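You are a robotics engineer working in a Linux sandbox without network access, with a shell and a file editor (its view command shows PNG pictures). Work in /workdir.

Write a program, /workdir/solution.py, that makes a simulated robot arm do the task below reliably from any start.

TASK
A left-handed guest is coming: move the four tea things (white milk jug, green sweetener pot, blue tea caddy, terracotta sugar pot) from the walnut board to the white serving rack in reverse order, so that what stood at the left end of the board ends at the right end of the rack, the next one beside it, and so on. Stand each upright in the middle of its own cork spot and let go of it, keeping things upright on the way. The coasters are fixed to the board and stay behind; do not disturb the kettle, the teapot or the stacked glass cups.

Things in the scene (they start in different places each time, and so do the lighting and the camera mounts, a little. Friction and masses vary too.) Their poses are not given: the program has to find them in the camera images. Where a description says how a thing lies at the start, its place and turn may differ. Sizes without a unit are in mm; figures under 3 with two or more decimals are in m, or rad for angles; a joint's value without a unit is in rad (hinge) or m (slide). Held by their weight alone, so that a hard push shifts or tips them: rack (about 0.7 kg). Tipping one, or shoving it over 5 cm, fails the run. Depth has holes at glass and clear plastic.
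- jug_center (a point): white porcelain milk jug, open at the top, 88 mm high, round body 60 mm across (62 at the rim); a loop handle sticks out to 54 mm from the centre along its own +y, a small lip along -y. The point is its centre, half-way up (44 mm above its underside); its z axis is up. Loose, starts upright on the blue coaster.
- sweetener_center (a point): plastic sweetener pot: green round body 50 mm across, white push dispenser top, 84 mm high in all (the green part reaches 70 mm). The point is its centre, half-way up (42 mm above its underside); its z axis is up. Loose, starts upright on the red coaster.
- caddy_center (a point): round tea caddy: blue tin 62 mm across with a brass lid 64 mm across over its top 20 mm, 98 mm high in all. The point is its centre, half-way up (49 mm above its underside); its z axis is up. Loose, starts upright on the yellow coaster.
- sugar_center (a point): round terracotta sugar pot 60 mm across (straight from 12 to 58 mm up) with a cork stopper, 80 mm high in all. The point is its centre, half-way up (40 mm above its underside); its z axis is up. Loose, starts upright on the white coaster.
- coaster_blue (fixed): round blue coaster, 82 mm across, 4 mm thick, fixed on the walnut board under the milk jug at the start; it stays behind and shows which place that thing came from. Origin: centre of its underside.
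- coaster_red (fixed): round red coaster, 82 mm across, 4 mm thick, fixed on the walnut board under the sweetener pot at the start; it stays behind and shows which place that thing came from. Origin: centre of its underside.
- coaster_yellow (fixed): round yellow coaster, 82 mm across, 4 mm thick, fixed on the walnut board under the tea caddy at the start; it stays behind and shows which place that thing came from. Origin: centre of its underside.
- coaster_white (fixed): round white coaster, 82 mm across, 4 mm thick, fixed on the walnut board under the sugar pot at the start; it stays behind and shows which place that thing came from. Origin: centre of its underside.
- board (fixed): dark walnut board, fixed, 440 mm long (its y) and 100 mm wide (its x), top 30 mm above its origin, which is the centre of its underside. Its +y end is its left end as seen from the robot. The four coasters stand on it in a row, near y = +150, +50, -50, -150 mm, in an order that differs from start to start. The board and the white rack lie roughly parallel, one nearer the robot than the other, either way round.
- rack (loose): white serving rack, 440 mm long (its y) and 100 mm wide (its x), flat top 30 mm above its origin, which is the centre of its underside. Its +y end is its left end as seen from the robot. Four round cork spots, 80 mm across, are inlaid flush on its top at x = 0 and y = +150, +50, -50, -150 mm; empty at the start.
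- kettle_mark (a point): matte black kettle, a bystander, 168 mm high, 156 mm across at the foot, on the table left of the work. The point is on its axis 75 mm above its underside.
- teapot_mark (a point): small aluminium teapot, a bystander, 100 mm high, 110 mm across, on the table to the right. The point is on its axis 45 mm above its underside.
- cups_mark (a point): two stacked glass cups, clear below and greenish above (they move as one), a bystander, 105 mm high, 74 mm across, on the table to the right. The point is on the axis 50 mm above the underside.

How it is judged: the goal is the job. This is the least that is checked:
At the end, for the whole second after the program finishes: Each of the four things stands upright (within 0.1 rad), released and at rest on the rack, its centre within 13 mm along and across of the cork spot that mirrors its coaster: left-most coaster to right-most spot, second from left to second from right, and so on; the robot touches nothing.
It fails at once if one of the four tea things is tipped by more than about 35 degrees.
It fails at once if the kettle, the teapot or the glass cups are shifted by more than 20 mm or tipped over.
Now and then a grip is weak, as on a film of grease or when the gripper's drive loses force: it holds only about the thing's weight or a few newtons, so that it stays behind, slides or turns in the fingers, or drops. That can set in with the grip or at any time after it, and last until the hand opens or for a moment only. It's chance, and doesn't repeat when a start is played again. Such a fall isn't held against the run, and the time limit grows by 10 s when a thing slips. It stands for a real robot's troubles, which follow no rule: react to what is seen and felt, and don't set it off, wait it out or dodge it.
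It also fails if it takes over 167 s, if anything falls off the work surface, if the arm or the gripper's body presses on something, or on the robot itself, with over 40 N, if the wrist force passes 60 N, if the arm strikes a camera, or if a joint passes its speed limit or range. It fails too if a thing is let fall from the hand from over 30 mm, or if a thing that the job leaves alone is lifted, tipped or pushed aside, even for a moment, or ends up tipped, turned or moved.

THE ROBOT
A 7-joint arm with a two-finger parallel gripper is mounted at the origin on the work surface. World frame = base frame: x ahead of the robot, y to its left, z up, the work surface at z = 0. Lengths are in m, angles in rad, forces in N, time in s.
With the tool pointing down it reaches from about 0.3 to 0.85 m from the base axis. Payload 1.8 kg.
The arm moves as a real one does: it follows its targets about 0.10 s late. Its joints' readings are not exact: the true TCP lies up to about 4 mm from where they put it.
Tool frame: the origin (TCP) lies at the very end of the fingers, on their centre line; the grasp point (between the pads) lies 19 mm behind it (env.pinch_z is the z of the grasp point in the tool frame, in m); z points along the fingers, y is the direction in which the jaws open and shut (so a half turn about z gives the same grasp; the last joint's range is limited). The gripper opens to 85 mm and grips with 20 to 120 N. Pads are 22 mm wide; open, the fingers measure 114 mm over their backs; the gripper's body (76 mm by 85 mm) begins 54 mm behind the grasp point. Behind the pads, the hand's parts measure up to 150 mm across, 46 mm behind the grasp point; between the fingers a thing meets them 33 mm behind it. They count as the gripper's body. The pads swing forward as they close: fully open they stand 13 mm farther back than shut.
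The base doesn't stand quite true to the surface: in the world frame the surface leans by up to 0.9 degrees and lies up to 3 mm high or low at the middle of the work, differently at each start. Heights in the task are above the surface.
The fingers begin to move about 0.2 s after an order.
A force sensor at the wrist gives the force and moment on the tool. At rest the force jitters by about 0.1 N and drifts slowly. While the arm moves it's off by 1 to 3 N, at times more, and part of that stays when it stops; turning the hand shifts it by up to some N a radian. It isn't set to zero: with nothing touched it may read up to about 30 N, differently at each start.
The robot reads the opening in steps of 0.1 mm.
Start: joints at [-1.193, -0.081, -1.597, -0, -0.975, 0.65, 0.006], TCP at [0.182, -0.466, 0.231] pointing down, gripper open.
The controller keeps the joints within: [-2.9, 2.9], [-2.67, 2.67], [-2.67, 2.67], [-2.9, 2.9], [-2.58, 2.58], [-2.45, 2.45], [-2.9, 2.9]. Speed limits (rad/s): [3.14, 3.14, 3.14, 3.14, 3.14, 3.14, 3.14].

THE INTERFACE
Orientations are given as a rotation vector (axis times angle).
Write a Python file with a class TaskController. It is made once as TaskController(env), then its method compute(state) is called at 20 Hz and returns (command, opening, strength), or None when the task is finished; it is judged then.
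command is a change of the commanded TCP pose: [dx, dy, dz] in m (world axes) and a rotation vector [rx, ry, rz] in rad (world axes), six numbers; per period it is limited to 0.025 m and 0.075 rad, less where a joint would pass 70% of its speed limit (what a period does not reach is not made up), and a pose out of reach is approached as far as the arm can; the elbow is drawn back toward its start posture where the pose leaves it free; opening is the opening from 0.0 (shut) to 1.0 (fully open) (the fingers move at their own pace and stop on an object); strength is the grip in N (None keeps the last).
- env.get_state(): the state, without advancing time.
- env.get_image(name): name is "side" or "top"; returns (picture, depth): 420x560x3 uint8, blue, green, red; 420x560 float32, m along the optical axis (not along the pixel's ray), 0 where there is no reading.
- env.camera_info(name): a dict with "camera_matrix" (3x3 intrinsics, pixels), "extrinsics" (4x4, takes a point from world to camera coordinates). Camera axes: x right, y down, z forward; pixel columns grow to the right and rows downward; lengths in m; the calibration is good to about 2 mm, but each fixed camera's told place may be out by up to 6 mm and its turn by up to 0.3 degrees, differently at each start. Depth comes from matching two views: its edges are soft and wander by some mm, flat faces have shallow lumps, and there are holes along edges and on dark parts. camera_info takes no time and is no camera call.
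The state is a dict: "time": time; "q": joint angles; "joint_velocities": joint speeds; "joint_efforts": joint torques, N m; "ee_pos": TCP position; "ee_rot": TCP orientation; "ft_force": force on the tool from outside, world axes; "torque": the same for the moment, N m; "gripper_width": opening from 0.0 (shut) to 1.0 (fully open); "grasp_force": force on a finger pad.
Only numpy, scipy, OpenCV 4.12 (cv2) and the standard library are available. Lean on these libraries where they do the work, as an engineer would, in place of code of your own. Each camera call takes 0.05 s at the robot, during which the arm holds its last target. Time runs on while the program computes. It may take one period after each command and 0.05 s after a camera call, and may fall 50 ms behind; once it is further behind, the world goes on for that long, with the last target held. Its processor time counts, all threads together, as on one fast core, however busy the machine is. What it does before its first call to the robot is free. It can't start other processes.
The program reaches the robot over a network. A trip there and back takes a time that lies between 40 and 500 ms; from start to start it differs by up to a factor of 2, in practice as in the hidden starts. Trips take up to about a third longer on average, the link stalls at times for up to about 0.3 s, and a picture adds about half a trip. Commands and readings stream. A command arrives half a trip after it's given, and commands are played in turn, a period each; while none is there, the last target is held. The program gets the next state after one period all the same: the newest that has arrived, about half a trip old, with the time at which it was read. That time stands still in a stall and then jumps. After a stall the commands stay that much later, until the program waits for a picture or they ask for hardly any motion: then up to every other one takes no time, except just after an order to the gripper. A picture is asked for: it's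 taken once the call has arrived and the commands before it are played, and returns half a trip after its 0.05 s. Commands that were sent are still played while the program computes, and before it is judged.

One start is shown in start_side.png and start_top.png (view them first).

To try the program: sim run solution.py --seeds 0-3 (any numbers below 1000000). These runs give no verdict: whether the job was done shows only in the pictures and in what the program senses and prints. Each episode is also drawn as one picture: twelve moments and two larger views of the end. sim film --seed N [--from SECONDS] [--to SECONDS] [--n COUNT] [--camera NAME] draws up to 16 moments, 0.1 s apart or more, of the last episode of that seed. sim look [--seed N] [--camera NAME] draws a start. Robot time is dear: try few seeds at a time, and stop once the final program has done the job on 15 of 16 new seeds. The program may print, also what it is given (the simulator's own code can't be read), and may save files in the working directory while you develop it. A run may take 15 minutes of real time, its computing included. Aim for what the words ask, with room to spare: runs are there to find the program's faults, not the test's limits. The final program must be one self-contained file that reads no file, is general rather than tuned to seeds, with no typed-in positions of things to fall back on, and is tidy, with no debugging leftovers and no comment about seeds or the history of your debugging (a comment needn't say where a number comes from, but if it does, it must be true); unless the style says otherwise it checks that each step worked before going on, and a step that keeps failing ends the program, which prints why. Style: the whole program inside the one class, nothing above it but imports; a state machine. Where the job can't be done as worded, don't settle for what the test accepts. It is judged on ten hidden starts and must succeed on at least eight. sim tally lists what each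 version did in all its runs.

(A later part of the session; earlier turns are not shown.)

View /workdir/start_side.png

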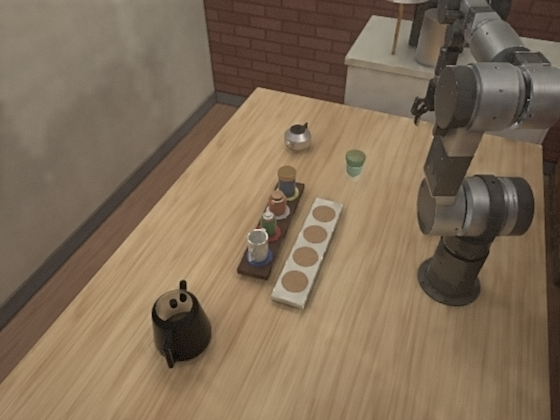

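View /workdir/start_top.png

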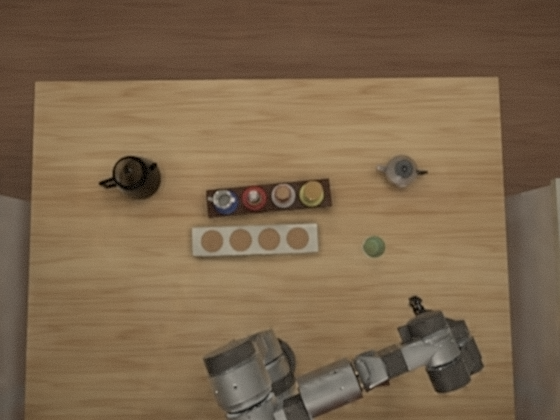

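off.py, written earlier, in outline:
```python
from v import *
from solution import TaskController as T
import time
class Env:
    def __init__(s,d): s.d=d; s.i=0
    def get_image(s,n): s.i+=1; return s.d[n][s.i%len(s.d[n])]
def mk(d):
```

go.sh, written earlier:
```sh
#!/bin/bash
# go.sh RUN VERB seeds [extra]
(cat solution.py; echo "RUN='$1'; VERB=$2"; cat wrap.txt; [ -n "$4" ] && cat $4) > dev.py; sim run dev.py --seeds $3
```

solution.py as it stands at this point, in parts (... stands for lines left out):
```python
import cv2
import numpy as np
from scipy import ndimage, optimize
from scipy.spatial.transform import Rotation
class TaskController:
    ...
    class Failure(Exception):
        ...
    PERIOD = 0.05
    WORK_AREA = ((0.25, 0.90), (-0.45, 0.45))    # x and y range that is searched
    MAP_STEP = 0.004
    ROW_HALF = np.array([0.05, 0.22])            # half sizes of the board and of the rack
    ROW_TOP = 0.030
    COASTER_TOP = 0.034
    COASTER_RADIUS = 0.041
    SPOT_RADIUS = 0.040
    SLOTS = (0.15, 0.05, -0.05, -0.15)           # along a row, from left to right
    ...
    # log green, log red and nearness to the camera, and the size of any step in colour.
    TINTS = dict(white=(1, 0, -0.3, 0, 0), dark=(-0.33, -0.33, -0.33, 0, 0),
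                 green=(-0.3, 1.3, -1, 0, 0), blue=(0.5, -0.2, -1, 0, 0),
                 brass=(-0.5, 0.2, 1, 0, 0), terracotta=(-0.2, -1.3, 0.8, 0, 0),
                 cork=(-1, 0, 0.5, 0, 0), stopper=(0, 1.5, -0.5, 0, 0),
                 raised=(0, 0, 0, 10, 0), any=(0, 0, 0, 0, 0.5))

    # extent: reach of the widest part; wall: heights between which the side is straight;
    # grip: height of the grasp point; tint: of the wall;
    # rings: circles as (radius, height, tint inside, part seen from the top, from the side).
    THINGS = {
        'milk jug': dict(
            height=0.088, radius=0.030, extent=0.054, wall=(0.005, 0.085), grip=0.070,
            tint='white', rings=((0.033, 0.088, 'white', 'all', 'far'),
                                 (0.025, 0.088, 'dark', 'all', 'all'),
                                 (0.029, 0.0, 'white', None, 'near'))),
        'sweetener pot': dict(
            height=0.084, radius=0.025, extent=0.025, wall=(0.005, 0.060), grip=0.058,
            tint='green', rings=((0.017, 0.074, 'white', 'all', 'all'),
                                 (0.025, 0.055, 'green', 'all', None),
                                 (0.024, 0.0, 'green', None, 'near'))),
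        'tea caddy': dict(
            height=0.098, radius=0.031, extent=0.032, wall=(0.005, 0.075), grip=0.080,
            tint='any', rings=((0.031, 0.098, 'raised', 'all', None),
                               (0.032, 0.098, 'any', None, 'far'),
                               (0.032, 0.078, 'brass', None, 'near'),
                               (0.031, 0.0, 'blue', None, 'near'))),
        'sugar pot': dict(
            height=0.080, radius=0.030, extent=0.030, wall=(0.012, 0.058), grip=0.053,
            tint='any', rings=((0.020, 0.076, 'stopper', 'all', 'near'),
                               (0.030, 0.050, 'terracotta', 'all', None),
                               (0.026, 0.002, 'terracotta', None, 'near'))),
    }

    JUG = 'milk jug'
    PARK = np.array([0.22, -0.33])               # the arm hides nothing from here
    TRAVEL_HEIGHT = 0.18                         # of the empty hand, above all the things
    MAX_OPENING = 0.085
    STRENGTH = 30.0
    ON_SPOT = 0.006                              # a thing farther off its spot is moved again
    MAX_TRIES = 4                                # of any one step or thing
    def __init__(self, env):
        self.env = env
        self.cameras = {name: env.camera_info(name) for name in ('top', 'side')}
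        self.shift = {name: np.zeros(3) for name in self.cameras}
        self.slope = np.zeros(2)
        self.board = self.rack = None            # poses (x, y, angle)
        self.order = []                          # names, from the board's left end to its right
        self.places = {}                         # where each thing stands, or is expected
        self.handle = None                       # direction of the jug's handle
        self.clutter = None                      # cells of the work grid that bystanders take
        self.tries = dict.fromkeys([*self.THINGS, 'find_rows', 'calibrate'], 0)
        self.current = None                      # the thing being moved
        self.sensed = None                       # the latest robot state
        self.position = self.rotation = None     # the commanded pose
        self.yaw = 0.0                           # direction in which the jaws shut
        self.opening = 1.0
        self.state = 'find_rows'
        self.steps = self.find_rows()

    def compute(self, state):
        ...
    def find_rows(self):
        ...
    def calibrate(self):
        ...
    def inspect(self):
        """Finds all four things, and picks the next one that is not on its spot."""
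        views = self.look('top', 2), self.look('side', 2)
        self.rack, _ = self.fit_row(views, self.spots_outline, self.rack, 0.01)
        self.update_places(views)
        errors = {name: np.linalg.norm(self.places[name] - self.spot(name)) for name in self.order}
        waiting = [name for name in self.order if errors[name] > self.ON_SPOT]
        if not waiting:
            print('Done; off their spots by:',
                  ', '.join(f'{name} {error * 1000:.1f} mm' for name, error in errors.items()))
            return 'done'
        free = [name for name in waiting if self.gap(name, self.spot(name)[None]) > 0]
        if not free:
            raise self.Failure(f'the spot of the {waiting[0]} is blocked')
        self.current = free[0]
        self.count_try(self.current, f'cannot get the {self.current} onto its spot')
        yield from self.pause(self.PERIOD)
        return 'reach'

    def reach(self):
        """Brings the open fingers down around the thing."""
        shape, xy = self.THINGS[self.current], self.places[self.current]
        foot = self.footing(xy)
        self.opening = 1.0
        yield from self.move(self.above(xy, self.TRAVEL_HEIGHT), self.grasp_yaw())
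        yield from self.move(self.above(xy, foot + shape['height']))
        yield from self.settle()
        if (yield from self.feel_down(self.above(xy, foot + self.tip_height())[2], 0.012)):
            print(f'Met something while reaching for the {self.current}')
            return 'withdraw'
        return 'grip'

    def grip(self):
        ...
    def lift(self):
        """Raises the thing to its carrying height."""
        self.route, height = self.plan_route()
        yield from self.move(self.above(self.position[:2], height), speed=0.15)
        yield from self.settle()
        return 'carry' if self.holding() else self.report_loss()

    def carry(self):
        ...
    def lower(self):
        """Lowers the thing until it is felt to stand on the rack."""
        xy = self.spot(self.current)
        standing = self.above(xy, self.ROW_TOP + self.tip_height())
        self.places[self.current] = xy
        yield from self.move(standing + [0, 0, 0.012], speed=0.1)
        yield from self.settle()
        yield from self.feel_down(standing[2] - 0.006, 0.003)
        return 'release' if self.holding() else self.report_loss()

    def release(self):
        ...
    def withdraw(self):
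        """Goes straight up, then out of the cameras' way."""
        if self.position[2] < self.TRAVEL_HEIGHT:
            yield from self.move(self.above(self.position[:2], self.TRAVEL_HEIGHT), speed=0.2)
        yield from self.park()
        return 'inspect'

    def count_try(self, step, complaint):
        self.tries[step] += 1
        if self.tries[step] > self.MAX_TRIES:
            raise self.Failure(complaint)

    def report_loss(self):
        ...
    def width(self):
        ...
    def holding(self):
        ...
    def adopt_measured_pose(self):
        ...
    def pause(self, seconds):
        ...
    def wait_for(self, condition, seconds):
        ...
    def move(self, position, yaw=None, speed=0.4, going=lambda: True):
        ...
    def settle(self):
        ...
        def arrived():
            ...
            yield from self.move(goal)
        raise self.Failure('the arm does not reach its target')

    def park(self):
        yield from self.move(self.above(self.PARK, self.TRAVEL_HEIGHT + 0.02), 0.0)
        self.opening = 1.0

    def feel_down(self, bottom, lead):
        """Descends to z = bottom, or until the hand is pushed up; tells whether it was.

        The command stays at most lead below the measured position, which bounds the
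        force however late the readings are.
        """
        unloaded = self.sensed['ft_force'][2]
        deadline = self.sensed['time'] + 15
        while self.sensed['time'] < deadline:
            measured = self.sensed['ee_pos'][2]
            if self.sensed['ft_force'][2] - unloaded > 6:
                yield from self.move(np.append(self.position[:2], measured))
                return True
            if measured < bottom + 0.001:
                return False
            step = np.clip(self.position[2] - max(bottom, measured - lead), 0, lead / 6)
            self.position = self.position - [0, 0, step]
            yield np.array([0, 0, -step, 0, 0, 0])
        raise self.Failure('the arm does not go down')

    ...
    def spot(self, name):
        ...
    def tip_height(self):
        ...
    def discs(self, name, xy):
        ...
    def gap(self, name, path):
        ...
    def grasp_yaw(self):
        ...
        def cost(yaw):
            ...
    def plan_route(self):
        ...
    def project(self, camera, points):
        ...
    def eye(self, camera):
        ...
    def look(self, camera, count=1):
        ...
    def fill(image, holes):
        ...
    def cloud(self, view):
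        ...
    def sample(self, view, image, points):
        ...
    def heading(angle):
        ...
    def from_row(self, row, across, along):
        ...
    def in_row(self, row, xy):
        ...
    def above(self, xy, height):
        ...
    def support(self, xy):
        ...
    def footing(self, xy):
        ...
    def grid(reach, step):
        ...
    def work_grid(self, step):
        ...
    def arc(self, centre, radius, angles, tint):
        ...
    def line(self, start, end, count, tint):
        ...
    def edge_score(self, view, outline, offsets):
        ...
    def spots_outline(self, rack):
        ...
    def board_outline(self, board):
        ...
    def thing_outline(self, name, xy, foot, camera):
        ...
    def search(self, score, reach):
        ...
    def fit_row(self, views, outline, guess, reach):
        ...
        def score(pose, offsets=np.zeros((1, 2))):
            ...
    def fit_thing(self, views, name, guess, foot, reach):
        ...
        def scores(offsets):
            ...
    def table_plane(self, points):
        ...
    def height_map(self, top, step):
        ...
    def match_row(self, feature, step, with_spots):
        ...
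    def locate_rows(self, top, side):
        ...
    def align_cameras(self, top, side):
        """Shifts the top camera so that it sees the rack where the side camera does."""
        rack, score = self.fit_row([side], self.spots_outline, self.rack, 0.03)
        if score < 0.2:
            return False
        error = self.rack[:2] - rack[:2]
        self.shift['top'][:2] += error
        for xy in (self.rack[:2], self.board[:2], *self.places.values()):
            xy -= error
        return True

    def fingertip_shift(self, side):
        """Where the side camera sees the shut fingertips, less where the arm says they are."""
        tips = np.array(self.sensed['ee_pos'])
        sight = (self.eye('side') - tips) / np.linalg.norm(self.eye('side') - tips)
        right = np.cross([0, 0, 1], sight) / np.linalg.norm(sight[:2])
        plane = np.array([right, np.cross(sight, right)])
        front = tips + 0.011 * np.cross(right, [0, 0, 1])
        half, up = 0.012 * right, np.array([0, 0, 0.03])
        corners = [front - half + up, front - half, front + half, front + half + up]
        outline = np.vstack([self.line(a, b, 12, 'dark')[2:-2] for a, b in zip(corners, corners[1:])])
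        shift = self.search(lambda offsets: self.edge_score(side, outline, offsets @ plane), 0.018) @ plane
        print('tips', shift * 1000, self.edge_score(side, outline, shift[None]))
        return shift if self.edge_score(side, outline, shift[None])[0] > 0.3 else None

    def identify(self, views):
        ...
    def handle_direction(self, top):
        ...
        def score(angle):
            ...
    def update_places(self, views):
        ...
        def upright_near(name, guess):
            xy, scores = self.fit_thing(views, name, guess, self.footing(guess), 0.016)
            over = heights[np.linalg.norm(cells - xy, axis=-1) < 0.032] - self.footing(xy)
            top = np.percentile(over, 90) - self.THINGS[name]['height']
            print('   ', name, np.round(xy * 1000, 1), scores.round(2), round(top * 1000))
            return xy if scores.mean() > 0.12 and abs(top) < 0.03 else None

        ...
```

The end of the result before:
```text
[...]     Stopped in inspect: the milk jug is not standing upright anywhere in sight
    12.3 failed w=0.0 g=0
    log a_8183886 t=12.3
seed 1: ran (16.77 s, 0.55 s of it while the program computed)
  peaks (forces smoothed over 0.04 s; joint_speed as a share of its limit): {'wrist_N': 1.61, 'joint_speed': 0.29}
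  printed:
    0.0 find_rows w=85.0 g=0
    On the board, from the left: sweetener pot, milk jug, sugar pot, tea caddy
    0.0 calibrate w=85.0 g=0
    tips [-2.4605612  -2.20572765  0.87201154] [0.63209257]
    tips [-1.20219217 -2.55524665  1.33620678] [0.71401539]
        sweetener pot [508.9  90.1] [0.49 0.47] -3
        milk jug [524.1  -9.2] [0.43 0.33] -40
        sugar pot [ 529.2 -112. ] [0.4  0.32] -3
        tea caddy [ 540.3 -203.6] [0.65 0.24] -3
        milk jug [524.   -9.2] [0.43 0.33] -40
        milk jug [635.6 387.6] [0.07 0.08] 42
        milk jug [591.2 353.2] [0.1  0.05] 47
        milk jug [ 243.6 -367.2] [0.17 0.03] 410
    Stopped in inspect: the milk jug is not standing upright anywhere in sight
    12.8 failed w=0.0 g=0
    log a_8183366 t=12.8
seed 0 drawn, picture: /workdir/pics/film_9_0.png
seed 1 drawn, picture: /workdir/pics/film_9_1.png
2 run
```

```bash
cd /workdir; cat > off2.py <<'E'
from off import *
import sys
def load(f):
    r=pickle.load(open(f,'rb'));c=T.__new__(T);c.cameras=r['cams'];c.slope=r['slope'];c.board=r['board'];c.order=r['order'];return r,c
def view(c,ps):
    c.shift=ps[-1]['shift'];c.sensed=ps[-1]['sensed'];c.rack=ps[-1]['rack'];c.places=ps[-1]['places'];c.handle=ps[-1]['handle']
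    c.env=Env({ps[0]['cam']:[p['img'] for p in ps]});return c.look(ps[0]['cam'],len(ps))
if __name__=='__main__':
  ims=[]
  for f in sorted(glob.glob('data/ra_*')):
    r,c=load(f)
    for p in [p for p in r['pics'] if p['state']=='calibrate'][:2]:
        v=view(c,[p]);outs=[];es=c.edge_score
        c.edge_score=lambda v,o,x:(outs.append(o),es(v,o,x))[1]
        sh=c.fingertip_shift(v);del c.edge_score
        o=outs[0].copy();o[:,:3]+=sh;ims.append(crop(c,v,p['sensed']['ee_pos'],o,10,20))
  cv2.imwrite('pics/a.png',np.hstack(ims))
  for d in D:
    c=mk(d);top,side=c.look('top',2),c.look('side',2);c.locate_rows(top,side);c.places={};c.align_cameras(top,side);c.identify([top,side]);print(np.degrees(c.handle))
    for n,xy in c.places.items():
        sh=c.THINGS[n];tw=c.eye('side')[:2]-xy;f=np.arctan2(tw[1],tw[0])
        out=[]
        for h in (sh['wall'][1]-.025,sh['wall'][1]-.01):
          P=c.above(xy+sh['radius']*c.heading(f+np.linspace(-.7,.7,9)),.034+h)
          E=c.cameras['side']['extrinsics'];z=(P+c.shift['side'])@E[2,:3]+E[2,3]
          m=c.sample(side,c.fill(side['depth'],side['depth']==0).astype(np.float32),P[None])[0]
          out.append(round(np.median(m-z)*1000))
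        print('  ',n,out)
E
python3 off2.py
```

View /workdir/pics/a.png

```text
tips [-2.4605612  -2.20572765  0.87201154] [0.63209257]
tips [-1.20219217 -2.55524665  1.33620678] [0.71401539]
tips [-2.36926741 -1.90650098  1.07323156] [0.46298354]
tips [-1.73013988 -2.32202025  1.17253483] [0.52682177]
68.0
   tea caddy [1, -2]
   milk jug [-3, -1]
   sugar pot [-6, -6]
   sweetener pot [2, 3]
100.0
   milk jug [-4, -4]
   sugar pot [-8, -1]
   sweetener pot [-2, -2]
   tea caddy [3, 1]
119.99999999999999
   sweetener pot [8, 8]
   milk jug [9, 11]
   sugar pot [-20, 4]
   tea caddy [8, 10]
92.0
   milk jug [8, 9]
   tea caddy [5, 5]
   sweetener pot [5, 5]
   sugar pot [5, 6]
64.0
   tea caddy [5, 8]
   sugar pot [-40, -4]
   sweetener pot [5, 4]
   milk jug [16, 16]
72.0
   sugar pot [4, 4]
   tea caddy [4, 6]
   sweetener pot [5, 9]
   milk jug [7, 8]
```

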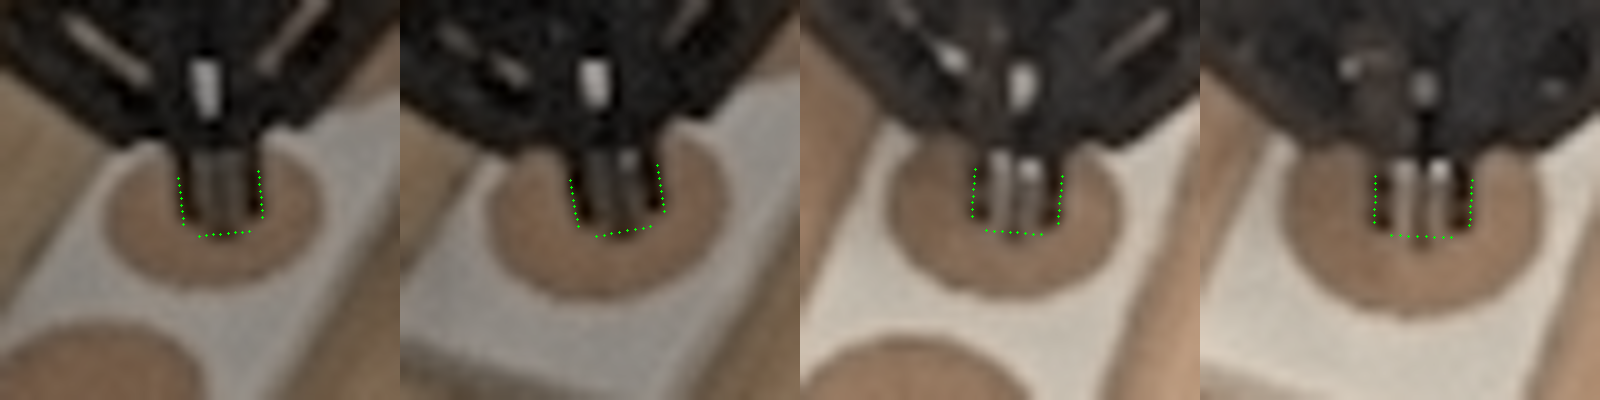

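```bash
cd /workdir; cat > t.py <<'E'
from off2 import *
res={}
for d in D:
    c=mk(d);top,side=c.look('top',2),c.look('side',2);c.locate_rows(top,side);c.places={};c.align_cameras(top,side);c.identify([top,side])
    H=c.height_map(top,.004);cells=c.work_grid(.004)
    for n,xy in c.places.items(): res.setdefault(n,[]).append(round(1000*(np.median(H[np.linalg.norm(cells-xy,axis=-1)<.01])-.034)))
print(res)
E
python3 t.py
```

```text
{'tea caddy': [101, 87, 93, 97, 100, 100], 'milk jug': [15, 7, 7, 13, 7, 3], 'sugar pot': [83, 84, 78, 79, 79, 74], 'sweetener pot': [73, 74, 78, 77, 77, 75]}
```

```bash
cd /workdir; python3 - <<'E'
s=open('solution.py').read()
s=s.replace("height=0.088, radius","height=0.088, crown=0.012, radius").replace("height=0.084, radius","height=0.084, crown=0.078, radius").replace("height=0.098, radius","height=0.098, crown=0.098, radius").replace("height=0.080, radius","height=0.080, crown=0.080, radius")
import re
s=re.sub(r"extent=[0-9.]+, ","",s)
s=s.replace("# extent: reach of the widest part; wall: heights between which the side is straight;\n    # grip: height of the grasp point; tint: of the wall;","# crown: height that the top camera reads at the middle; grip: height of the grasp point;\n    # wall: heights between which the side is straight; tint: of the wall;")
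s=s.replace("""            over = heights[np.linalg.norm(cells - xy, axis=-1) < 0.032] - self.footing(xy)
            top = np.percentile(over, 90) - self.THINGS[name]['height']
            print('   ', name, np.round(xy * 1000, 1), scores.round(2), round(top * 1000))
            return xy if scores.mean() > 0.12 and abs(top) < 0.03 else None""","""            crown = np.median(heights[np.linalg.norm(cells - xy, axis=-1) < 0.01])
            misfit = crown - self.footing(xy) - self.THINGS[name]['crown']
            print('   ', name, np.round(xy * 1000, 1), scores.round(2), round(misfit * 1000), np.round((xy-self.spot(name))*1000,1))
            return xy if scores.mean() > 0.14 and abs(misfit) < 0.018 else None""")
s=s.replace("0.012 * right","0.0135 * right")
open('solution.py','w').write(s)
E
./go.sh b 1 0-1 extra.txt
```

```text
seed 0: ran (100.03 s, 1.0 s of it while the program computed)
  peaks (forces smoothed over 0.04 s; joint_speed as a share of its limit): {'wrist_N': 14.89, 'joint_speed': 0.41}
  printed:
    0.0 find_rows w=85.0 g=0
    On the board, from the left: milk jug, tea caddy, sweetener pot, sugar pot
    0.0 calibrate w=85.0 g=0
    tips [-1.74133327 -2.65335018  1.87816167] [0.55839257]
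    tips [-0.97515355 -2.05769513  1.17258957] [0.57221478]
        milk jug [633.3 137.3] [0.44 0.28] 4 [192.2 238.7]
        tea caddy [615.2  32.6] [0.66 0.36] 2 [178.5  34.2]
        sweetener pot [608.3 -68.5] [0.51 0.45] -3 [ 176.  -166.8]
        sugar pot [ 597.8 -166. ] [0.29 0.41] 0 [ 169.8 -364.2]
    12.4 inspect w=0.0 g=0
    15.2 reach w=0.0 g=0
    20.7 grip w=85.0 g=0
    21.6 lift w=59.6 g=33
    22.5 carry w=59.6 g=33
    26.7 lower w=59.6 g=33
    31.0 release w=59.6 g=33
    31.7 withdraw w=84.9 g=0
        milk jug [ 438.7 -101.4] [0.35 0.19] -4 [-2.3  0.1]
        tea caddy [614.   31.8] [0.7  0.36] 1 [177.4  33.4]
        sweetener pot [608.3 -68.5] [0.51 0.45] -3 [ 176.  -166.8]
        sugar pot [ 598.2 -166. ] [0.29 0.41] 0 [ 170.3 -364.1]
    34.1 inspect w=85.0 g=0
    36.1 reach w=85.0 g=0
    41.1 grip w=85.0 g=0
    42.0 lift w=63.0 g=34
    42.9 carry w=63.0 g=34
    45.5 lower w=63.0 g=34
    49.6 release w=63.0 g=35
    50.3 withdraw w=83.9 g=0
        milk jug [ 438.7 -101. ] [0.4  0.14] -4 [-3.1  0.4]
        tea caddy [435.    1.6] [0.66 0.34] -1 [-2.1  3.2]
        sweetener pot [607.9 -68.5] [0.51 0.51] -12 [ 175.4 -166.8]
        sugar pot [ 597.8 -166. ] [0.29 0.41] 2 [ 169.9 -364.2]
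    53.0 inspect w=85.0 g=0
    54.9 reach w=85.0 g=0
    60.1 grip w=85.0 g=0
    61.0 lift w=48.5 g=33
    62.0 carry w=48.5 g=33
    65.5 lower w=48.5 g=32
    69.7 release w=48.7 g=33
    70.5 withdraw w=84.4 g=0
        milk jug [ 438.7 -101. ] [0.39 0.14] -5 [-3.1  0.4]
        tea caddy [434.6   0.8] [0.73 0.31] 0 [-2.5  2.4]
        sweetener pot [430.1  97.9] [0.32 0.4 ] -5 [-2.4 -0.4]
        sugar pot [ 597.4 -166. ] [0.3  0.42] 0 [ 169.5 -364.2]
    73.8 inspect w=85.0 g=0
    75.8 reach w=85.0 g=0
    81.1 grip w=85.0 g=0
    82.0 lift w=58.7 g=34
    83.0 carry w=58.7 g=33
    87.9 lower w=58.7 g=33
    92.1 release w=58.8 g=34
    92.9 withdraw w=84.9 g=0
        milk jug [ 438.7 -101. ] [0.39 0.13] -7 [-3.1  0.4]
        tea caddy [433.8   0.8] [0.69 0.31] -1 [-3.3  2.4]
        sweetener pot [430.1  97.9] [0.33 0.4 ] -9 [-2.4 -0.4]
        sugar pot [425.9 199. ] [0.46 0.38] -6 [-2.   0.8]
    Done; off their spots by: milk jug 3.1 mm, tea caddy 4.0 mm, sweetener pot 2.4 mm, sugar pot 2.2 mm
    96.8 done w=85.0 g=0
    log b_8257217 t=96.8
seed 1: ran (98.62 s, 0.65 s of it while the program computed)
  peaks (forces smoothed over 0.04 s; joint_speed as a share of its limit): {'wrist_N': 10.6, 'joint_speed': 0.32}
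  printed:
    0.0 find_rows w=85.0 g=0
    On the board, from the left: sweetener pot, milk jug, sugar pot, tea caddy
    0.0 calibrate w=85.0 g=0
    tips [-1.95414487 -3.18143514  2.03464697] [0.70520379]
    tips [-0.24057253 -4.77001013  3.47406508] [0.72343469]
        sweetener pot [507.4  93. ] [0.49 0.47] 3 [-198.7  250.6]
        milk jug [522.6  -6.3] [0.43 0.32] -4 [-185.3   51.4]
        sugar pot [ 527.7 -109.1] [0.41 0.32] -2 [-181.9 -151.4]
        tea caddy [ 539.2 -202.3] [0.68 0.23] -6 [-172.1 -344.6]
    12.7 inspect w=0.0 g=0
    15.1 reach w=0.0 g=0
    20.3 grip w=85.0 g=0
    21.3 lift w=48.5 g=33
    22.2 carry w=48.5 g=32
    26.3 lower w=48.5 g=32
    29.9 release w=48.5 g=33
    30.6 withdraw w=84.9 g=0
        sweetener pot [ 702.1 -156.5] [0.32 0.32] 2 [-4.1  1.2]
        milk jug [522.6  -6.3] [0.42 0.31] -3 [-185.4   51.5]
        sugar pot [ 528.1 -108.7] [0.41 0.32] -1 [-181.6 -150.9]
        tea caddy [ 538.  -202.7] [0.69 0.24] -7 [-173.4 -344.9]
    34.1 inspect w=85.0 g=0
    35.8 reach w=85.0 g=0
    40.4 grip w=85.0 g=0
    41.3 lift w=60.0 g=32
    42.1 carry w=59.9 g=33
    44.8 lower w=59.9 g=33
    48.4 release w=60.0 g=33
    49.0 withdraw w=84.8 g=0
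        sweetener pot [ 702.1 -156.1] [0.33 0.29] 0 [-4.1  1.7]
        milk jug [703.9 -58.9] [0.3  0.21] -2 [-4.  -1.1]
        sugar pot [ 528.1 -108.7] [0.4  0.41] 0 [-181.5 -150.8]
        tea caddy [ 538.8 -202.3] [0.72 0.23] -4 [-172.5 -344.5]
    52.6 inspect w=85.0 g=0
    54.3 reach w=85.0 g=0
    58.9 grip w=85.0 g=0
    59.7 lift w=58.2 g=36
    61.8 carry w=58.2 g=35
    64.2 lower w=58.2 g=35
    69.5 release w=58.2 g=36
    70.2 withdraw w=84.4 g=0
        sweetener pot [ 702.1 -156.1] [0.33 0.3 ] 0 [-4.1  1.9]
        milk jug [703.9 -58.9] [0.3 0.2] -2 [-4. -1.]
        sugar pot [706.   40.6] [0.43 0.4 ] 0 [-3.5 -1.5]
        tea caddy [ 538.  -203.1] [0.7  0.32] -3 [-173.2 -345.1]
    74.2 inspect w=85.0 g=0
    75.9 reach w=85.0 g=0
    80.0 grip w=85.0 g=0
    80.8 lift w=62.9 g=34
    81.7 carry w=62.9 g=34
    86.9 lower w=62.9 g=34
    90.8 release w=62.9 g=35
    91.4 withdraw w=84.9 g=0
        sweetener pot [ 702.1 -156.1] [0.33 0.29] 2 [-3.8  1.6]
        milk jug [703.9 -58.9] [0.3 0.2] -1 [-4.  -1.2]
        sugar pot [706.   40.6] [0.43 0.4 ] -1 [-3.9 -1.7]
        tea caddy [706.  143.2] [0.65 0.31] -1 [-5.8  0.9]
    Done; off their spots by: sweetener pot 4.1 mm, milk jug 4.1 mm, sugar pot 4.2 mm, tea caddy 5.9 mm
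    95.5 done w=85.0 g=0
    log b_8257225 t=95.5
seed 0 drawn, picture: /workdir/pics/film_11_0.png
seed 1 drawn, picture: /workdir/pics/film_11_1.png
2 run
```

View /workdir/pics/film_11_0.png

```bash
cd /workdir; cat > plot.py <<'E'
import pickle,sys,glob,numpy as np
def show(f,states,name=None,every=1):
    r=pickle.load(open(glob.glob('data/r%s*'%f)[0],'rb'))
    for s,c,st,p in r['log'][::every]:
        if s in states and (name is None or name in c): print('%.2f'%st['time'],s,np.round(st['ee_pos']*1000,1),'cmd',round(p[2]*1000,1),np.round(st['ft_force'],1),np.round(st['torque'][:2],2),'w %.1f g %.1f'%(st['gripper_width']*85,st['grasp_force']))
if __name__=='__main__': show(sys.argv[1],sys.argv[2].split(','),sys.argv[3],int(sys.argv[4]))
E
python3 plot.py b_8257217 grip,lift,lower,release caddy 2
cat > t.py <<'E'
from off2 import *
ims=[]
for f in sorted(glob.glob('data/rb_*')):
    r,c=load(f);row=[]
    for p in [p for p in r['pics'] if p['state']=='carry']:
        v=view(c,[p]);n=p['cur'];e=p['sensed']['ee_pos'];foot=e[2]-c.above(e[:2],0)[2]-c.THINGS[n]['grip']+.0187
        o=c.thing_outline(n,e[:2],foot,'side');dz=np.arange(-.05,.011,.002)
        sc=c.edge_score(v,o,np.outer(dz,[0,0,1]));print(n,round(dz[sc.argmax()]*1000),(sc[::2]*100).astype(int))
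        row.append(crop(c,v,e,o,5,24))
    ims.append(np.hstack(row))
cv2.imwrite('pics/a.png',np.vstack(ims))
E
python3 t.py
```

View /workdir/pics/a.png

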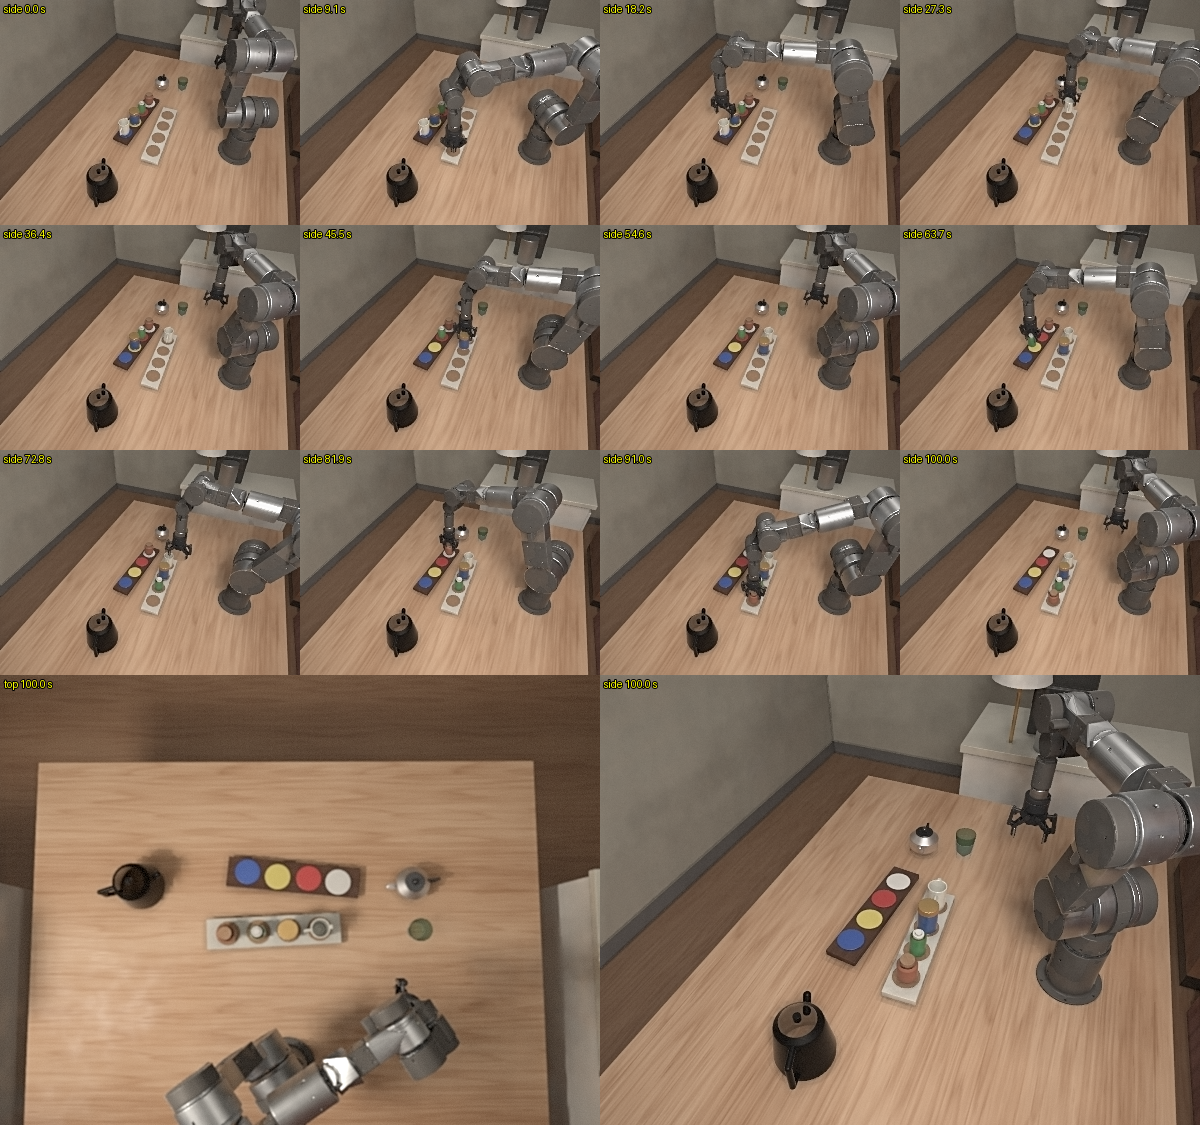

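```text
41.17 grip [612.9  31.9  94.3] cmd 95.5 [  5.8   5.8 -12.1] [ 0.27 -0.1 ] w 85.0 g 0.0
41.26 grip [613.7  31.9  94.9] cmd 95.5 [  6.3   5.7 -10.9] [ 0.25 -0.11] w 85.0 g 0.0
41.37 grip [613.2  31.9  94.4] cmd 95.5 [  5.7   5.9 -11.9] [ 0.25 -0.09] w 85.0 g 0.0
41.47 grip [613.7  31.9  94.9] cmd 95.5 [  6.2   5.9 -11.4] [ 0.25 -0.12] w 85.0 g 0.0
41.57 grip [613.4  31.9  94.5] cmd 95.5 [  5.7   5.9 -11.4] [ 0.27 -0.1 ] w 85.0 g 0.0
41.66 grip [613.6  31.9  94.7] cmd 95.5 [  5.8   6.1 -11.5] [ 0.26 -0.1 ] w 76.2 g 0.0
41.77 grip [614.5  31.9  95.3] cmd 95.5 [  5.6   6.5 -12.7] [ 0.31 -0.09] w 63.0 g 34.0
41.86 grip [614.5  31.9  95.2] cmd 95.5 [ 5.4  5.7 -5. ] [ 0.23 -0.23] w 63.0 g 34.2
41.96 lift [614.5  31.9  95.3] cmd 95.8 [ 6.   5.7 -8.1] [ 0.22 -0.23] w 63.0 g 34.0
42.07 lift [614.5  31.9  95.3] cmd 101.0 [ 5.9  6.  -7.8] [ 0.23 -0.2 ] w 63.0 g 34.0
42.15 lift [614.5  31.9  95.3] cmd 113.2 [ 5.8  5.8 -7.8] [ 0.2 -0.2] w 63.0 g 34.0
42.27 lift [614.5  31.9  95.3] cmd 127.2 [ 5.9  5.8 -7.9] [ 0.2  -0.22] w 63.0 g 34.0
42.37 lift [614.5  31.9  95.3] cmd 136.3 [ 5.9  5.7 -7.9] [ 0.22 -0.21] w 63.0 g 34.0
42.47 lift [612.5  31.9  95.7] cmd 138.2 [  6.5   5.4 -15.2] [ 0.28 -0.21] w 63.0 g 33.6
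42.56 lift [608.3  31.7 104.4] cmd 138.2 [  3.5   5.5 -15.3] [0.25 0.04] w 63.0 g 33.6
42.67 lift [614.8  32.  125.6] cmd 138.2 [  7.    5.3 -12.3] [ 0.28 -0.17] w 63.0 g 33.6
42.77 lift [616.8  32.1 138.5] cmd 138.2 [  6.3   5.8 -11.8] [ 0.25 -0.12] w 63.0 g 33.6
42.85 lift [615.5  32.1 139.8] cmd 138.2 [  6.1   6.2 -12.5] [ 0.26 -0.1 ] w 63.0 g 33.6
46.04 lower [436.   -1.5 138.4] cmd 137.7 [  5.3   6.3 -13.4] [ 0.26 -0.08] w 63.0 g 33.6
46.14 lower [436.   -1.6 138.4] cmd 133.5 [  4.9   6.6 -13.1] [ 0.27 -0.06] w 63.0 g 33.6
46.23 lower [436.5  -1.7 138.5] cmd 125.7 [  5.    6.2 -13.1] [ 0.24 -0.08] w 63.0 g 33.6
46.33 lower [436.5  -1.6 138.4] cmd 116.5 [  4.8   6.2 -13.2] [ 0.26 -0.08] w 63.0 g 33.6
46.43 lower [437.2  -1.7 138. ] cmd 108.8 [  5.3   6.6 -13.1] [ 0.25 -0.1 ] w 63.0 g 33.6
46.52 lower [436.4  -1.7 134. ] cmd 104.6 [  5.1   6.5 -13.3] [ 0.26 -0.06] w 63.0 g 33.6
46.64 lower [436.3  -1.7 123.8] cmd 103.8 [  5.3   6.4 -13. ] [ 0.26 -0.1 ] w 63.0 g 33.6
46.74 lower [435.7  -1.7 114. ] cmd 103.8 [  4.3   6.2 -13.4] [ 0.25 -0.09] w 63.0 g 33.6
46.83 lower [435.4  -1.7 107.1] cmd 103.8 [  4.8   6.3 -13.6] [ 0.26 -0.09] w 63.0 g 33.6
46.94 lower [435.6  -1.7 103.5] cmd 103.3 [  4.9   6.5 -13.9] [ 0.26 -0.06] w 63.0 g 33.6
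47.04 lower [436.6  -1.7 103.7] cmd 102.3 [  5.    6.3 -13.1] [ 0.27 -0.09] w 63.0 g 33.6
47.13 lower [436.5  -1.7 103.5] cmd 101.3 [  4.9   6.5 -13.3] [ 0.27 -0.06] w 63.0 g 33.6
47.24 lower [436.8  -1.7 103.6] cmd 100.6 [  5.2   6.6 -13.3] [ 0.28 -0.1 ] w 63.0 g 33.6
47.34 lower [436.7  -1.7 103.4] cmd 100.4 [  4.8   6.5 -13.2] [ 0.28 -0.07] w 63.0 g 33.6
47.44 lower [437.3  -1.7 103. ] cmd 100.0 [  5.2   6.4 -13. ] [ 0.29 -0.09] w 63.0 g 33.6
47.54 lower [437.   -1.7 101.8] cmd 99.0 [  5.1   6.2 -13.6] [ 0.27 -0.08] w 63.0 g 33.6
47.64 lower [436.5  -1.7 100.7] cmd 98.0 [  5.1   6.1 -13.6] [ 0.25 -0.08] w 63.0 g 33.6
47.74 lower [436.8  -1.7 100.6] cmd 97.6 [  5.    6.2 -13.1] [ 0.25 -0.08] w 63.0 g 33.6
47.83 lower [436.9  -1.7 100.3] cmd 97.3 [  5.2   6.2 -13.2] [ 0.25 -0.08] w 63.0 g 33.6
47.94 lower [436.8  -1.7  99.1] cmd 96.3 [  5.6   6.3 -13.2] [ 0.26 -0.09] w 63.0 g 33.6
48.03 lower [436.6  -1.7  98.1] cmd 95.3 [  5.5   6.3 -13.1] [ 0.27 -0.1 ] w 63.0 g 33.6
48.12 lower [436.5  -1.9  97.4] cmd 94.4 [  5.    6.1 -13.5] [ 0.25 -0.06] w 63.0 g 33.6
48.23 lower [436.7  -1.9  97.3] cmd 94.3 [  4.8   5.9 -13.2] [ 0.26 -0.06] w 63.0 g 33.6
48.33 lower [436.9  -1.9  96.6] cmd 93.6 [  5.2   5.9 -13. ] [ 0.25 -0.09] w 63.0 g 33.6
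48.43 lower [436.6  -1.9  95.4] cmd 92.7 [  5.2   6.1 -13.5] [ 0.26 -0.07] w 63.0 g 33.6
48.54 lower [436.6  -1.9  94.4] cmd 91.7 [  5.    6.1 -13.2] [ 0.25 -0.08] w 63.0 g 33.6
48.64 lower [436.5  -1.9  94.2] cmd 91.2 [  5.2   6.  -13.3] [ 0.26 -0.07] w 63.0 g 33.6
48.73 lower [436.9  -1.9  93.9] cmd 90.9 [  5.4   6.2 -13.1] [ 0.27 -0.1 ] w 63.0 g 33.6
48.84 lower [436.7  -1.9  92.8] cmd 89.9 [  5.1   6.4 -12.9] [ 0.27 -0.09] w 63.0 g 33.6
48.92 lower [436.6  -1.9  91.9] cmd 88.9 [  5.2   6.3 -13.4] [ 0.28 -0.08] w 63.0 g 33.6
49.04 lower [436.4  -1.9  91. ] cmd 88.0 [  5.2   6.3 -13.1] [ 0.27 -0.08] w 63.0 g 33.6
49.12 lower [436.6  -1.9  91. ] cmd 88.0 [  5.1   6.5 -12.8] [ 0.26 -0.07] w 63.0 g 33.6
49.23 lower [437.   -1.9  90.2] cmd 87.3 [  4.8   6.8 -13. ] [ 0.26 -0.08] w 63.0 g 33.6
49.34 lower [437.2  -2.   89.7] cmd 86.7 [ 4.3  6.5 -7.9] [0.26 0.01] w 63.0 g 34.0
49.44 lower [437.3  -2.   89.7] cmd 87.7 [ 3.2  6.4 -2. ] [0.24 0.21] w 63.0 g 34.3
49.53 lower [437.3  -2.   89.7] cmd 89.5 [ 3.   6.4 -1.8] [0.23 0.26] w 63.0 g 34.3
49.64 release [437.7  -2.   89.7] cmd 89.7 [2.7 6.4 1.5] [0.23 0.37] w 63.0 g 34.5
49.73 release [437.8  -2.   89.6] cmd 89.7 [2.5 6.6 3.8] [0.23 0.44] w 63.0 g 34.7
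49.84 release [437.8  -2.   89.6] cmd 89.7 [2.4 6.4 3.5] [0.21 0.41] w 63.0 g 34.7
49.93 release [437.8  -2.   89.6] cmd 89.7 [2.4 6.4 3.6] [0.22 0.4 ] w 63.0 g 34.7
50.04 release [437.8  -2.   89.6] cmd 89.7 [2.4 6.3 3.5] [0.22 0.42] w 63.0 g 34.7
50.13 release [438.5  -2.   89.1] cmd 89.7 [  6.3   6.2 -10.3] [ 0.23 -0.16] w 65.4 g 0.0
50.24 release [437.2  -1.9  88.1] cmd 89.7 [  5.    6.5 -11.1] [ 0.26 -0.07] w 79.8 g 0.0
milk jug -6 [7 4 3 1 1 2 4 5 5 6 7 9 6 3 3 4]
milk jug 10 [-6 -5 -4 -4 -4 -3 -1  0  1  3  5  5  5  5  8 10]
tea caddy -4 [ 8 10 10 11 12 13 14 14 16 20 26 31 31 29 26 21]
tea caddy 2 [10 10 10 10 11 12 14 16 18 21 24 25 27 28 27 25]
sweetener pot -6 [ 4  7  8  8  8 10 16 22 26 31 37 40 37 31 26 21]
sweetener pot 0 [ 4  4  5  6  9 12 14 16 19 23 28 33 38 38 31 21]
sugar pot -8 [18 16 16 18 20 19 14 10 15 26 33 31 25 21 21 22]
sugar pot -2 [13 14 15 16 18 19 17 13  9  9 17 24 26 26 24 22]
sweetener pot -2 [ 4  5  5  6  9 13 16 17 18 21 27 32 34 31 25 18]
sweetener pot -8 [ 6  8  8  8  8 10 14 17 19 24 31 32 28 22 19 18]
milk jug 10 [6 4 2 1 1 2 2 1 1 1 1 0 0 1 5 8]
milk jug -4 [-1 -4 -5 -4 -2 -3 -4 -5 -4 -2  4  9  9  6  1 -1]
sugar pot -8 [ 2  3  5  7 12 15 14  8  5 11 19 19 16 13 12 12]
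sugar pot -10 [13 14 15 17 21 22 17 12 15 28 33 32 31 30 28 27]
tea caddy -2 [ 5  8  9  9  9  8  8  8 10 14 19 26 29 27 23 19]
tea caddy 2 [ 8  7  8  9 10 11 13 13 16 18 21 23 24 25 23 22]
```

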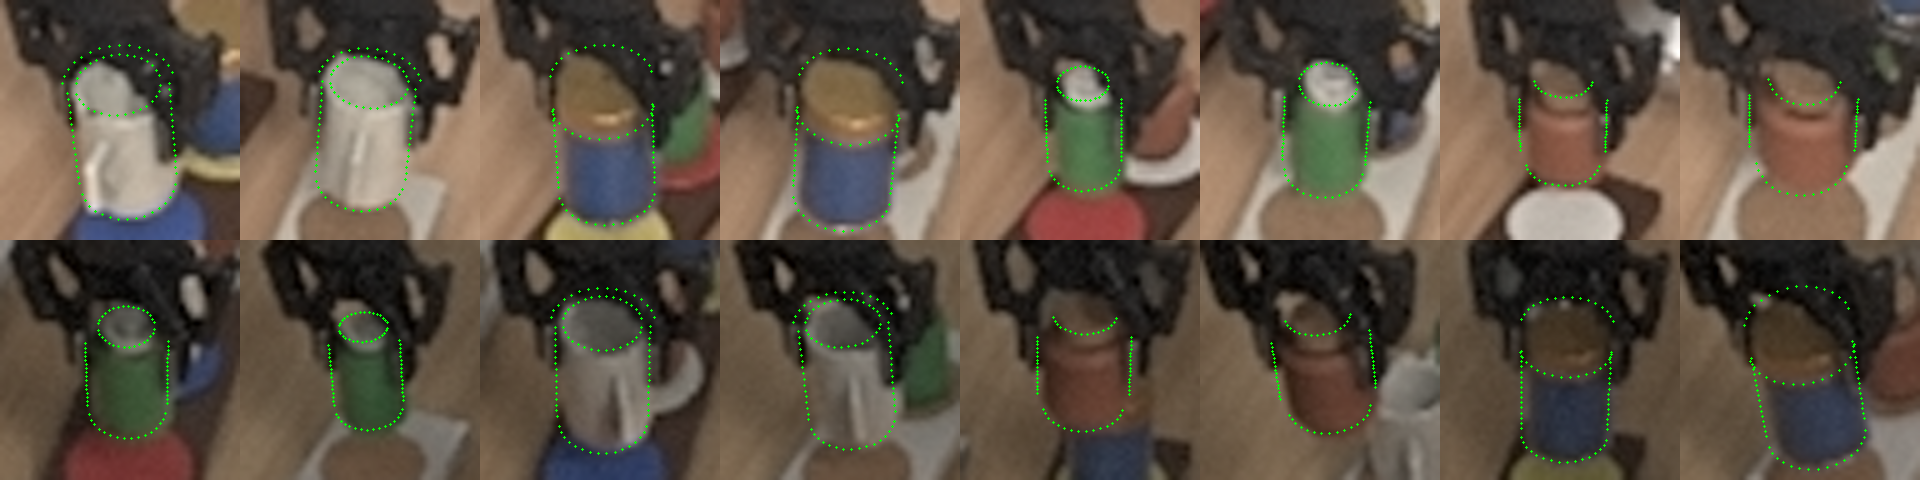

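```bash
cd /workdir; python3 - <<'E'
s=open('solution.py').read()
s=s.replace("""        yield from self.move(standing + [0, 0, 0.012], speed=0.1)
        yield from self.settle()
        yield from self.feel_down(standing[2] - 0.006, 0.003)
""","""        unloaded = self.sensed['ft_force'][2]
        if not (yield from self.feel_down(standing[2] + 0.005, 0.006, unloaded)):
            yield from self.feel_down(standing[2] - 0.007, 0.003, unloaded)
        self.set_down = self.holding()
""")
s=s.replace("return 'release' if self.holding() else self.report_loss()","return 'release' if self.set_down else self.report_loss()")
s=s.replace("def feel_down(self, bottom, lead):","def feel_down(self, bottom, lead, unloaded):").replace("""        unloaded = self.sensed['ft_force'][2]
        deadline""","        deadline")
s=s.replace("""        if (yield from self.feel_down(self.above(xy, foot + self.tip_height())[2], 0.012)):""","""        bottom = self.above(xy, foot + self.tip_height())[2]
        if (yield from self.feel_down(bottom, 0.010, self.sensed['ft_force'][2])):""")
s=s.replace("speed=0.15","speed=0.1")
s=s.replace("""        self.update_places(views)
""","""        self.update_places(views)
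        if self.set_down:
            self.learn_aim()
""")
s=s.replace("""    def count_try(""",'''    def learn_aim(self):
        """The jaws centre a thing, so a small miss in their direction is a camera offset."""
        self.set_down = False
        jaws = self.heading(self.rack[2])
        miss = (self.places[self.current] - self.spot(self.current)) @ jaws
        if abs(miss) < 0.01:
            correction = 0.7 * miss * jaws
            for shift in self.shift.values():
                shift[:2] += correction
            self.move_scene(-correction)

    def move_scene(self, offset):
        for xy in (self.rack[:2], self.board[:2], *self.places.values()):
            xy += offset

    def count_try(''')
s=s.replace("""        for xy in (self.rack[:2], self.board[:2], *self.places.values()):
            xy -= error
""","        self.move_scene(-error)\n")
s=s.replace("        self.sensed = None ","        self.route = []                          # its waypoints\n        self.set_down = False                    # it has just been put on its spot\n        self.sensed = None ")
s=s.replace("            print('   ', name, np.round(xy * 1000, 1), scores.round(2), round(misfit * 1000), np.round((xy-self.spot(name))*1000,1))\n","")
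s=s.replace("        print('tips', shift * 1000, self.edge_score(side, outline, shift[None]))\n","")
open('solution.py','w').write(s)
E
cat > summ.py <<'E'
import pickle,sys,glob,numpy as np,itertools
for f in sorted(glob.glob('data/r%s_*'%sys.argv[1])):
    r=pickle.load(open(f,'rb'));print(f)
    for (held,c),g in itertools.groupby(r['log'],lambda l:(l[0] in('lift','carry','lower'),l[1])):
        if not held: continue
        g=list(g);w=np.array([l[2]['gripper_width']*85 for l in g]);F=np.array([l[2]['grasp_force'] for l in g]);fz=[l[2]['ft_force'][2] for l in g]
        dz=(g[-1][2]['ee_pos'][2]-g[0][2]['ee_pos'][2]-(g[-1][2]['ee_pos'][:2]-g[0][2]['ee_pos'][:2])@r['slope'])*1000+4
        print('   %-14s t %.1f-%.1f w %.1f..%.1f F %.0f..%.0f dz %.1f'%(c,g[0][2]['time'],g[-1][2]['time'],w.min(),w.max(),F.min(),F.max(),dz),'<<<<' if F.min()<25 or abs(dz)>4 or np.ptp(w)>1 else '')
E
./go.sh c 0 2-9; python3 summ.py c
```

```text
seed 2: ran (87.07 s, 0.92 s of it while the program computed)
  peaks (forces smoothed over 0.04 s; joint_speed as a share of its limit): {'wrist_N': 16.63, 'joint_speed': 0.35}
  printed:
    On the board, from the left: tea caddy, milk jug, sugar pot, sweetener pot
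    Done; off their spots by: tea caddy 5.2 mm, milk jug 1.2 mm, sugar pot 2.3 mm, sweetener pot 1.8 mm
    log c_8397906 t=84.5
seed 3: ran (98.89 s, 0.85 s of it while the program computed)
  peaks (forces smoothed over 0.04 s; joint_speed as a share of its limit): {'wrist_N': 12.86, 'joint_speed': 0.36}
  printed:
    On the board, from the left: milk jug, sugar pot, sweetener pot, tea caddy
    Done; off their spots by: milk jug 2.7 mm, sugar pot 1.3 mm, sweetener pot 1.4 mm, tea caddy 1.9 mm
    log c_8397782 t=95.8
seed 4: ran (101.27 s, 0.97 s of it while the program computed)
  peaks (forces smoothed over 0.04 s; joint_speed as a share of its limit): {'wrist_N': 18.2, 'joint_speed': 0.41}
  printed:
    On the board, from the left: sugar pot, tea caddy, sweetener pot, milk jug
    Done; off their spots by: sugar pot 1.3 mm, tea caddy 3.4 mm, sweetener pot 0.6 mm, milk jug 2.5 mm
    log c_8397991 t=98.2
seed 5: ran (88.73 s, 0.98 s of it while the program computed)
  peaks (forces smoothed over 0.04 s; joint_speed as a share of its limit): {'wrist_N': 13.76, 'joint_speed': 0.36}
  printed:
    On the board, from the left: tea caddy, sugar pot, sweetener pot, milk jug
    Done; off their spots by: tea caddy 4.8 mm, sugar pot 1.4 mm, sweetener pot 2.2 mm, milk jug 3.8 mm
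    log c_8397776 t=85.9
seed 6: ran (94.67 s, 0.91 s of it while the program computed)
  peaks (forces smoothed over 0.04 s; joint_speed as a share of its limit): {'wrist_N': 18.68, 'joint_speed': 0.4}
  printed:
    On the board, from the left: milk jug, sweetener pot, sugar pot, tea caddy
    Done; off their spots by: milk jug 1.3 mm, sweetener pot 2.7 mm, sugar pot 0.8 mm, tea caddy 4.3 mm
    log c_8464996 t=91.6
seed 7: ran (97.74 s, 0.92 s of it while the program computed)
  peaks (forces smoothed over 0.04 s; joint_speed as a share of its limit): {'wrist_N': 11.0, 'joint_speed': 0.35}
  printed:
    On the board, from the left: sweetener pot, sugar pot, milk jug, tea caddy
    Done; off their spots by: sweetener pot 2.2 mm, sugar pot 0.9 mm, milk jug 0.1 mm, tea caddy 1.3 mm
    log c_8465645 t=94.8
seed 8: ran (91.72 s, 0.84 s of it while the program computed)
  peaks (forces smoothed over 0.04 s; joint_speed as a share of its limit): {'wrist_N': 16.59, 'joint_speed': 0.37}
  printed:
    On the board, from the left: milk jug, sweetener pot, tea caddy, sugar pot
    Done; off their spots by: milk jug 3.2 mm, sweetener pot 1.2 mm, tea caddy 1.3 mm, sugar pot 0.7 mm
    log c_8468921 t=89.0
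seed 9: ran (104.67 s, 0.99 s of it while the program computed)
  peaks (forces smoothed over 0.04 s; joint_speed as a share of its limit): {'wrist_N': 11.42, 'joint_speed': 0.35}
  printed:
    On the board, from the left: milk jug, tea caddy, sugar pot, sweetener pot
    Done; off their spots by: milk jug 3.5 mm, tea caddy 3.5 mm, sugar pot 0.5 mm, sweetener pot 2.2 mm
    log c_8472107 t=101.4
seed 2 drawn, picture: /workdir/pics/film_19_2.png
seed 3 drawn, picture: /workdir/pics/film_19_3.png
seed 4 drawn, picture: /workdir/pics/film_19_4.png
seed 5 drawn, picture: /workdir/pics/film_19_5.png
seed 6 drawn, picture: /workdir/pics/film_19_6.png
seed 7 drawn, picture: /workdir/pics/film_19_7.png
seed 8 drawn, picture: /workdir/pics/film_19_8.png
seed 9 drawn, picture: /workdir/pics/film_19_9.png
8 run
data/rc_8397776.pkl
   tea caddy      t 18.3-25.7 w 62.9..62.9 F 34..35 dz 1.4 
   sugar pot      t 35.5-43.2 w 58.3..58.3 F 33..35 dz 1.1 
   sweetener pot  t 53.1-62.0 w 48.8..48.8 F 31..32 dz 0.8 
   milk jug       t 71.8-81.4 w 60.2..60.2 F 32..33 dz 0.6 
data/rc_8397782.pkl
   milk jug       t 21.0-29.9 w 60.0..60.0 F 33..33 dz -0.5 
   sugar pot      t 41.5-49.8 w 58.2..58.2 F 35..36 dz 0.6 
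   sweetener pot  t 61.4-70.1 w 48.7..48.7 F 32..33 dz 1.6 
   tea caddy      t 81.3-91.1 w 62.9..62.9 F 34..35 dz 2.8 
data/rc_8397906.pkl
   tea caddy      t 18.5-26.5 w 62.9..63.0 F 34..35 dz -0.0 
   milk jug       t 36.5-42.4 w 59.3..62.0 F 2..36 dz 8.4 <<<<
   sugar pot      t 52.6-60.2 w 58.5..58.7 F 33..35 dz -0.7 
   sweetener pot  t 70.9-80.2 w 48.4..48.4 F 32..34 dz -0.9 
data/rc_8397991.pkl
   sugar pot      t 22.3-32.6 w 58.5..58.5 F 33..35 dz -1.9 
   tea caddy      t 44.2-52.2 w 63.0..63.0 F 34..35 dz -2.0 
   sweetener pot  t 63.8-72.3 w 48.7..48.8 F 32..33 dz -2.0 
   milk jug       t 84.1-93.6 w 60.9..60.9 F 33..34 dz -2.0 
data/rc_8464996.pkl
   milk jug       t 20.6-29.2 w 59.4..59.4 F 33..33 dz -1.7 
   sweetener pot  t 39.9-48.1 w 48.8..48.8 F 31..33 dz -1.3 
   sugar pot      t 59.0-67.6 w 58.8..58.8 F 33..35 dz -2.0 
   tea caddy      t 78.3-87.6 w 62.9..62.9 F 34..34 dz -0.0 
data/rc_8465645.pkl
   sweetener pot  t 21.0-30.1 w 48.9..48.9 F 31..32 dz 0.6 
   sugar pot      t 41.5-49.8 w 58.8..58.8 F 33..34 dz 0.7 
   milk jug       t 60.9-69.6 w 59.3..59.3 F 33..33 dz 0.6 
   tea caddy      t 80.3-90.1 w 63.0..63.0 F 34..35 dz 0.7 
data/rc_8468921.pkl
   milk jug       t 19.9-29.6 w 59.1..59.1 F 33..34 dz -2.7 
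   sweetener pot  t 40.6-49.1 w 48.7..48.7 F 32..33 dz -2.2 
   tea caddy      t 60.0-65.9 w 62.7..63.3 F 13..40 dz 3.8 <<<<
   sugar pot      t 76.6-84.6 w 58.0..58.2 F 32..37 dz 2.3 
data/rc_8472107.pkl
   milk jug       t 22.1-31.8 w 61.1..61.1 F 33..34 dz 2.7 
   tea caddy      t 43.7-53.3 w 62.9..63.0 F 32..35 dz -4.2 <<<<
   sugar pot      t 65.7-73.9 w 58.7..58.7 F 33..34 dz 1.6 
   sweetener pot  t 86.3-96.5 w 48.3..48.3 F 32..33 dz 1.1
```

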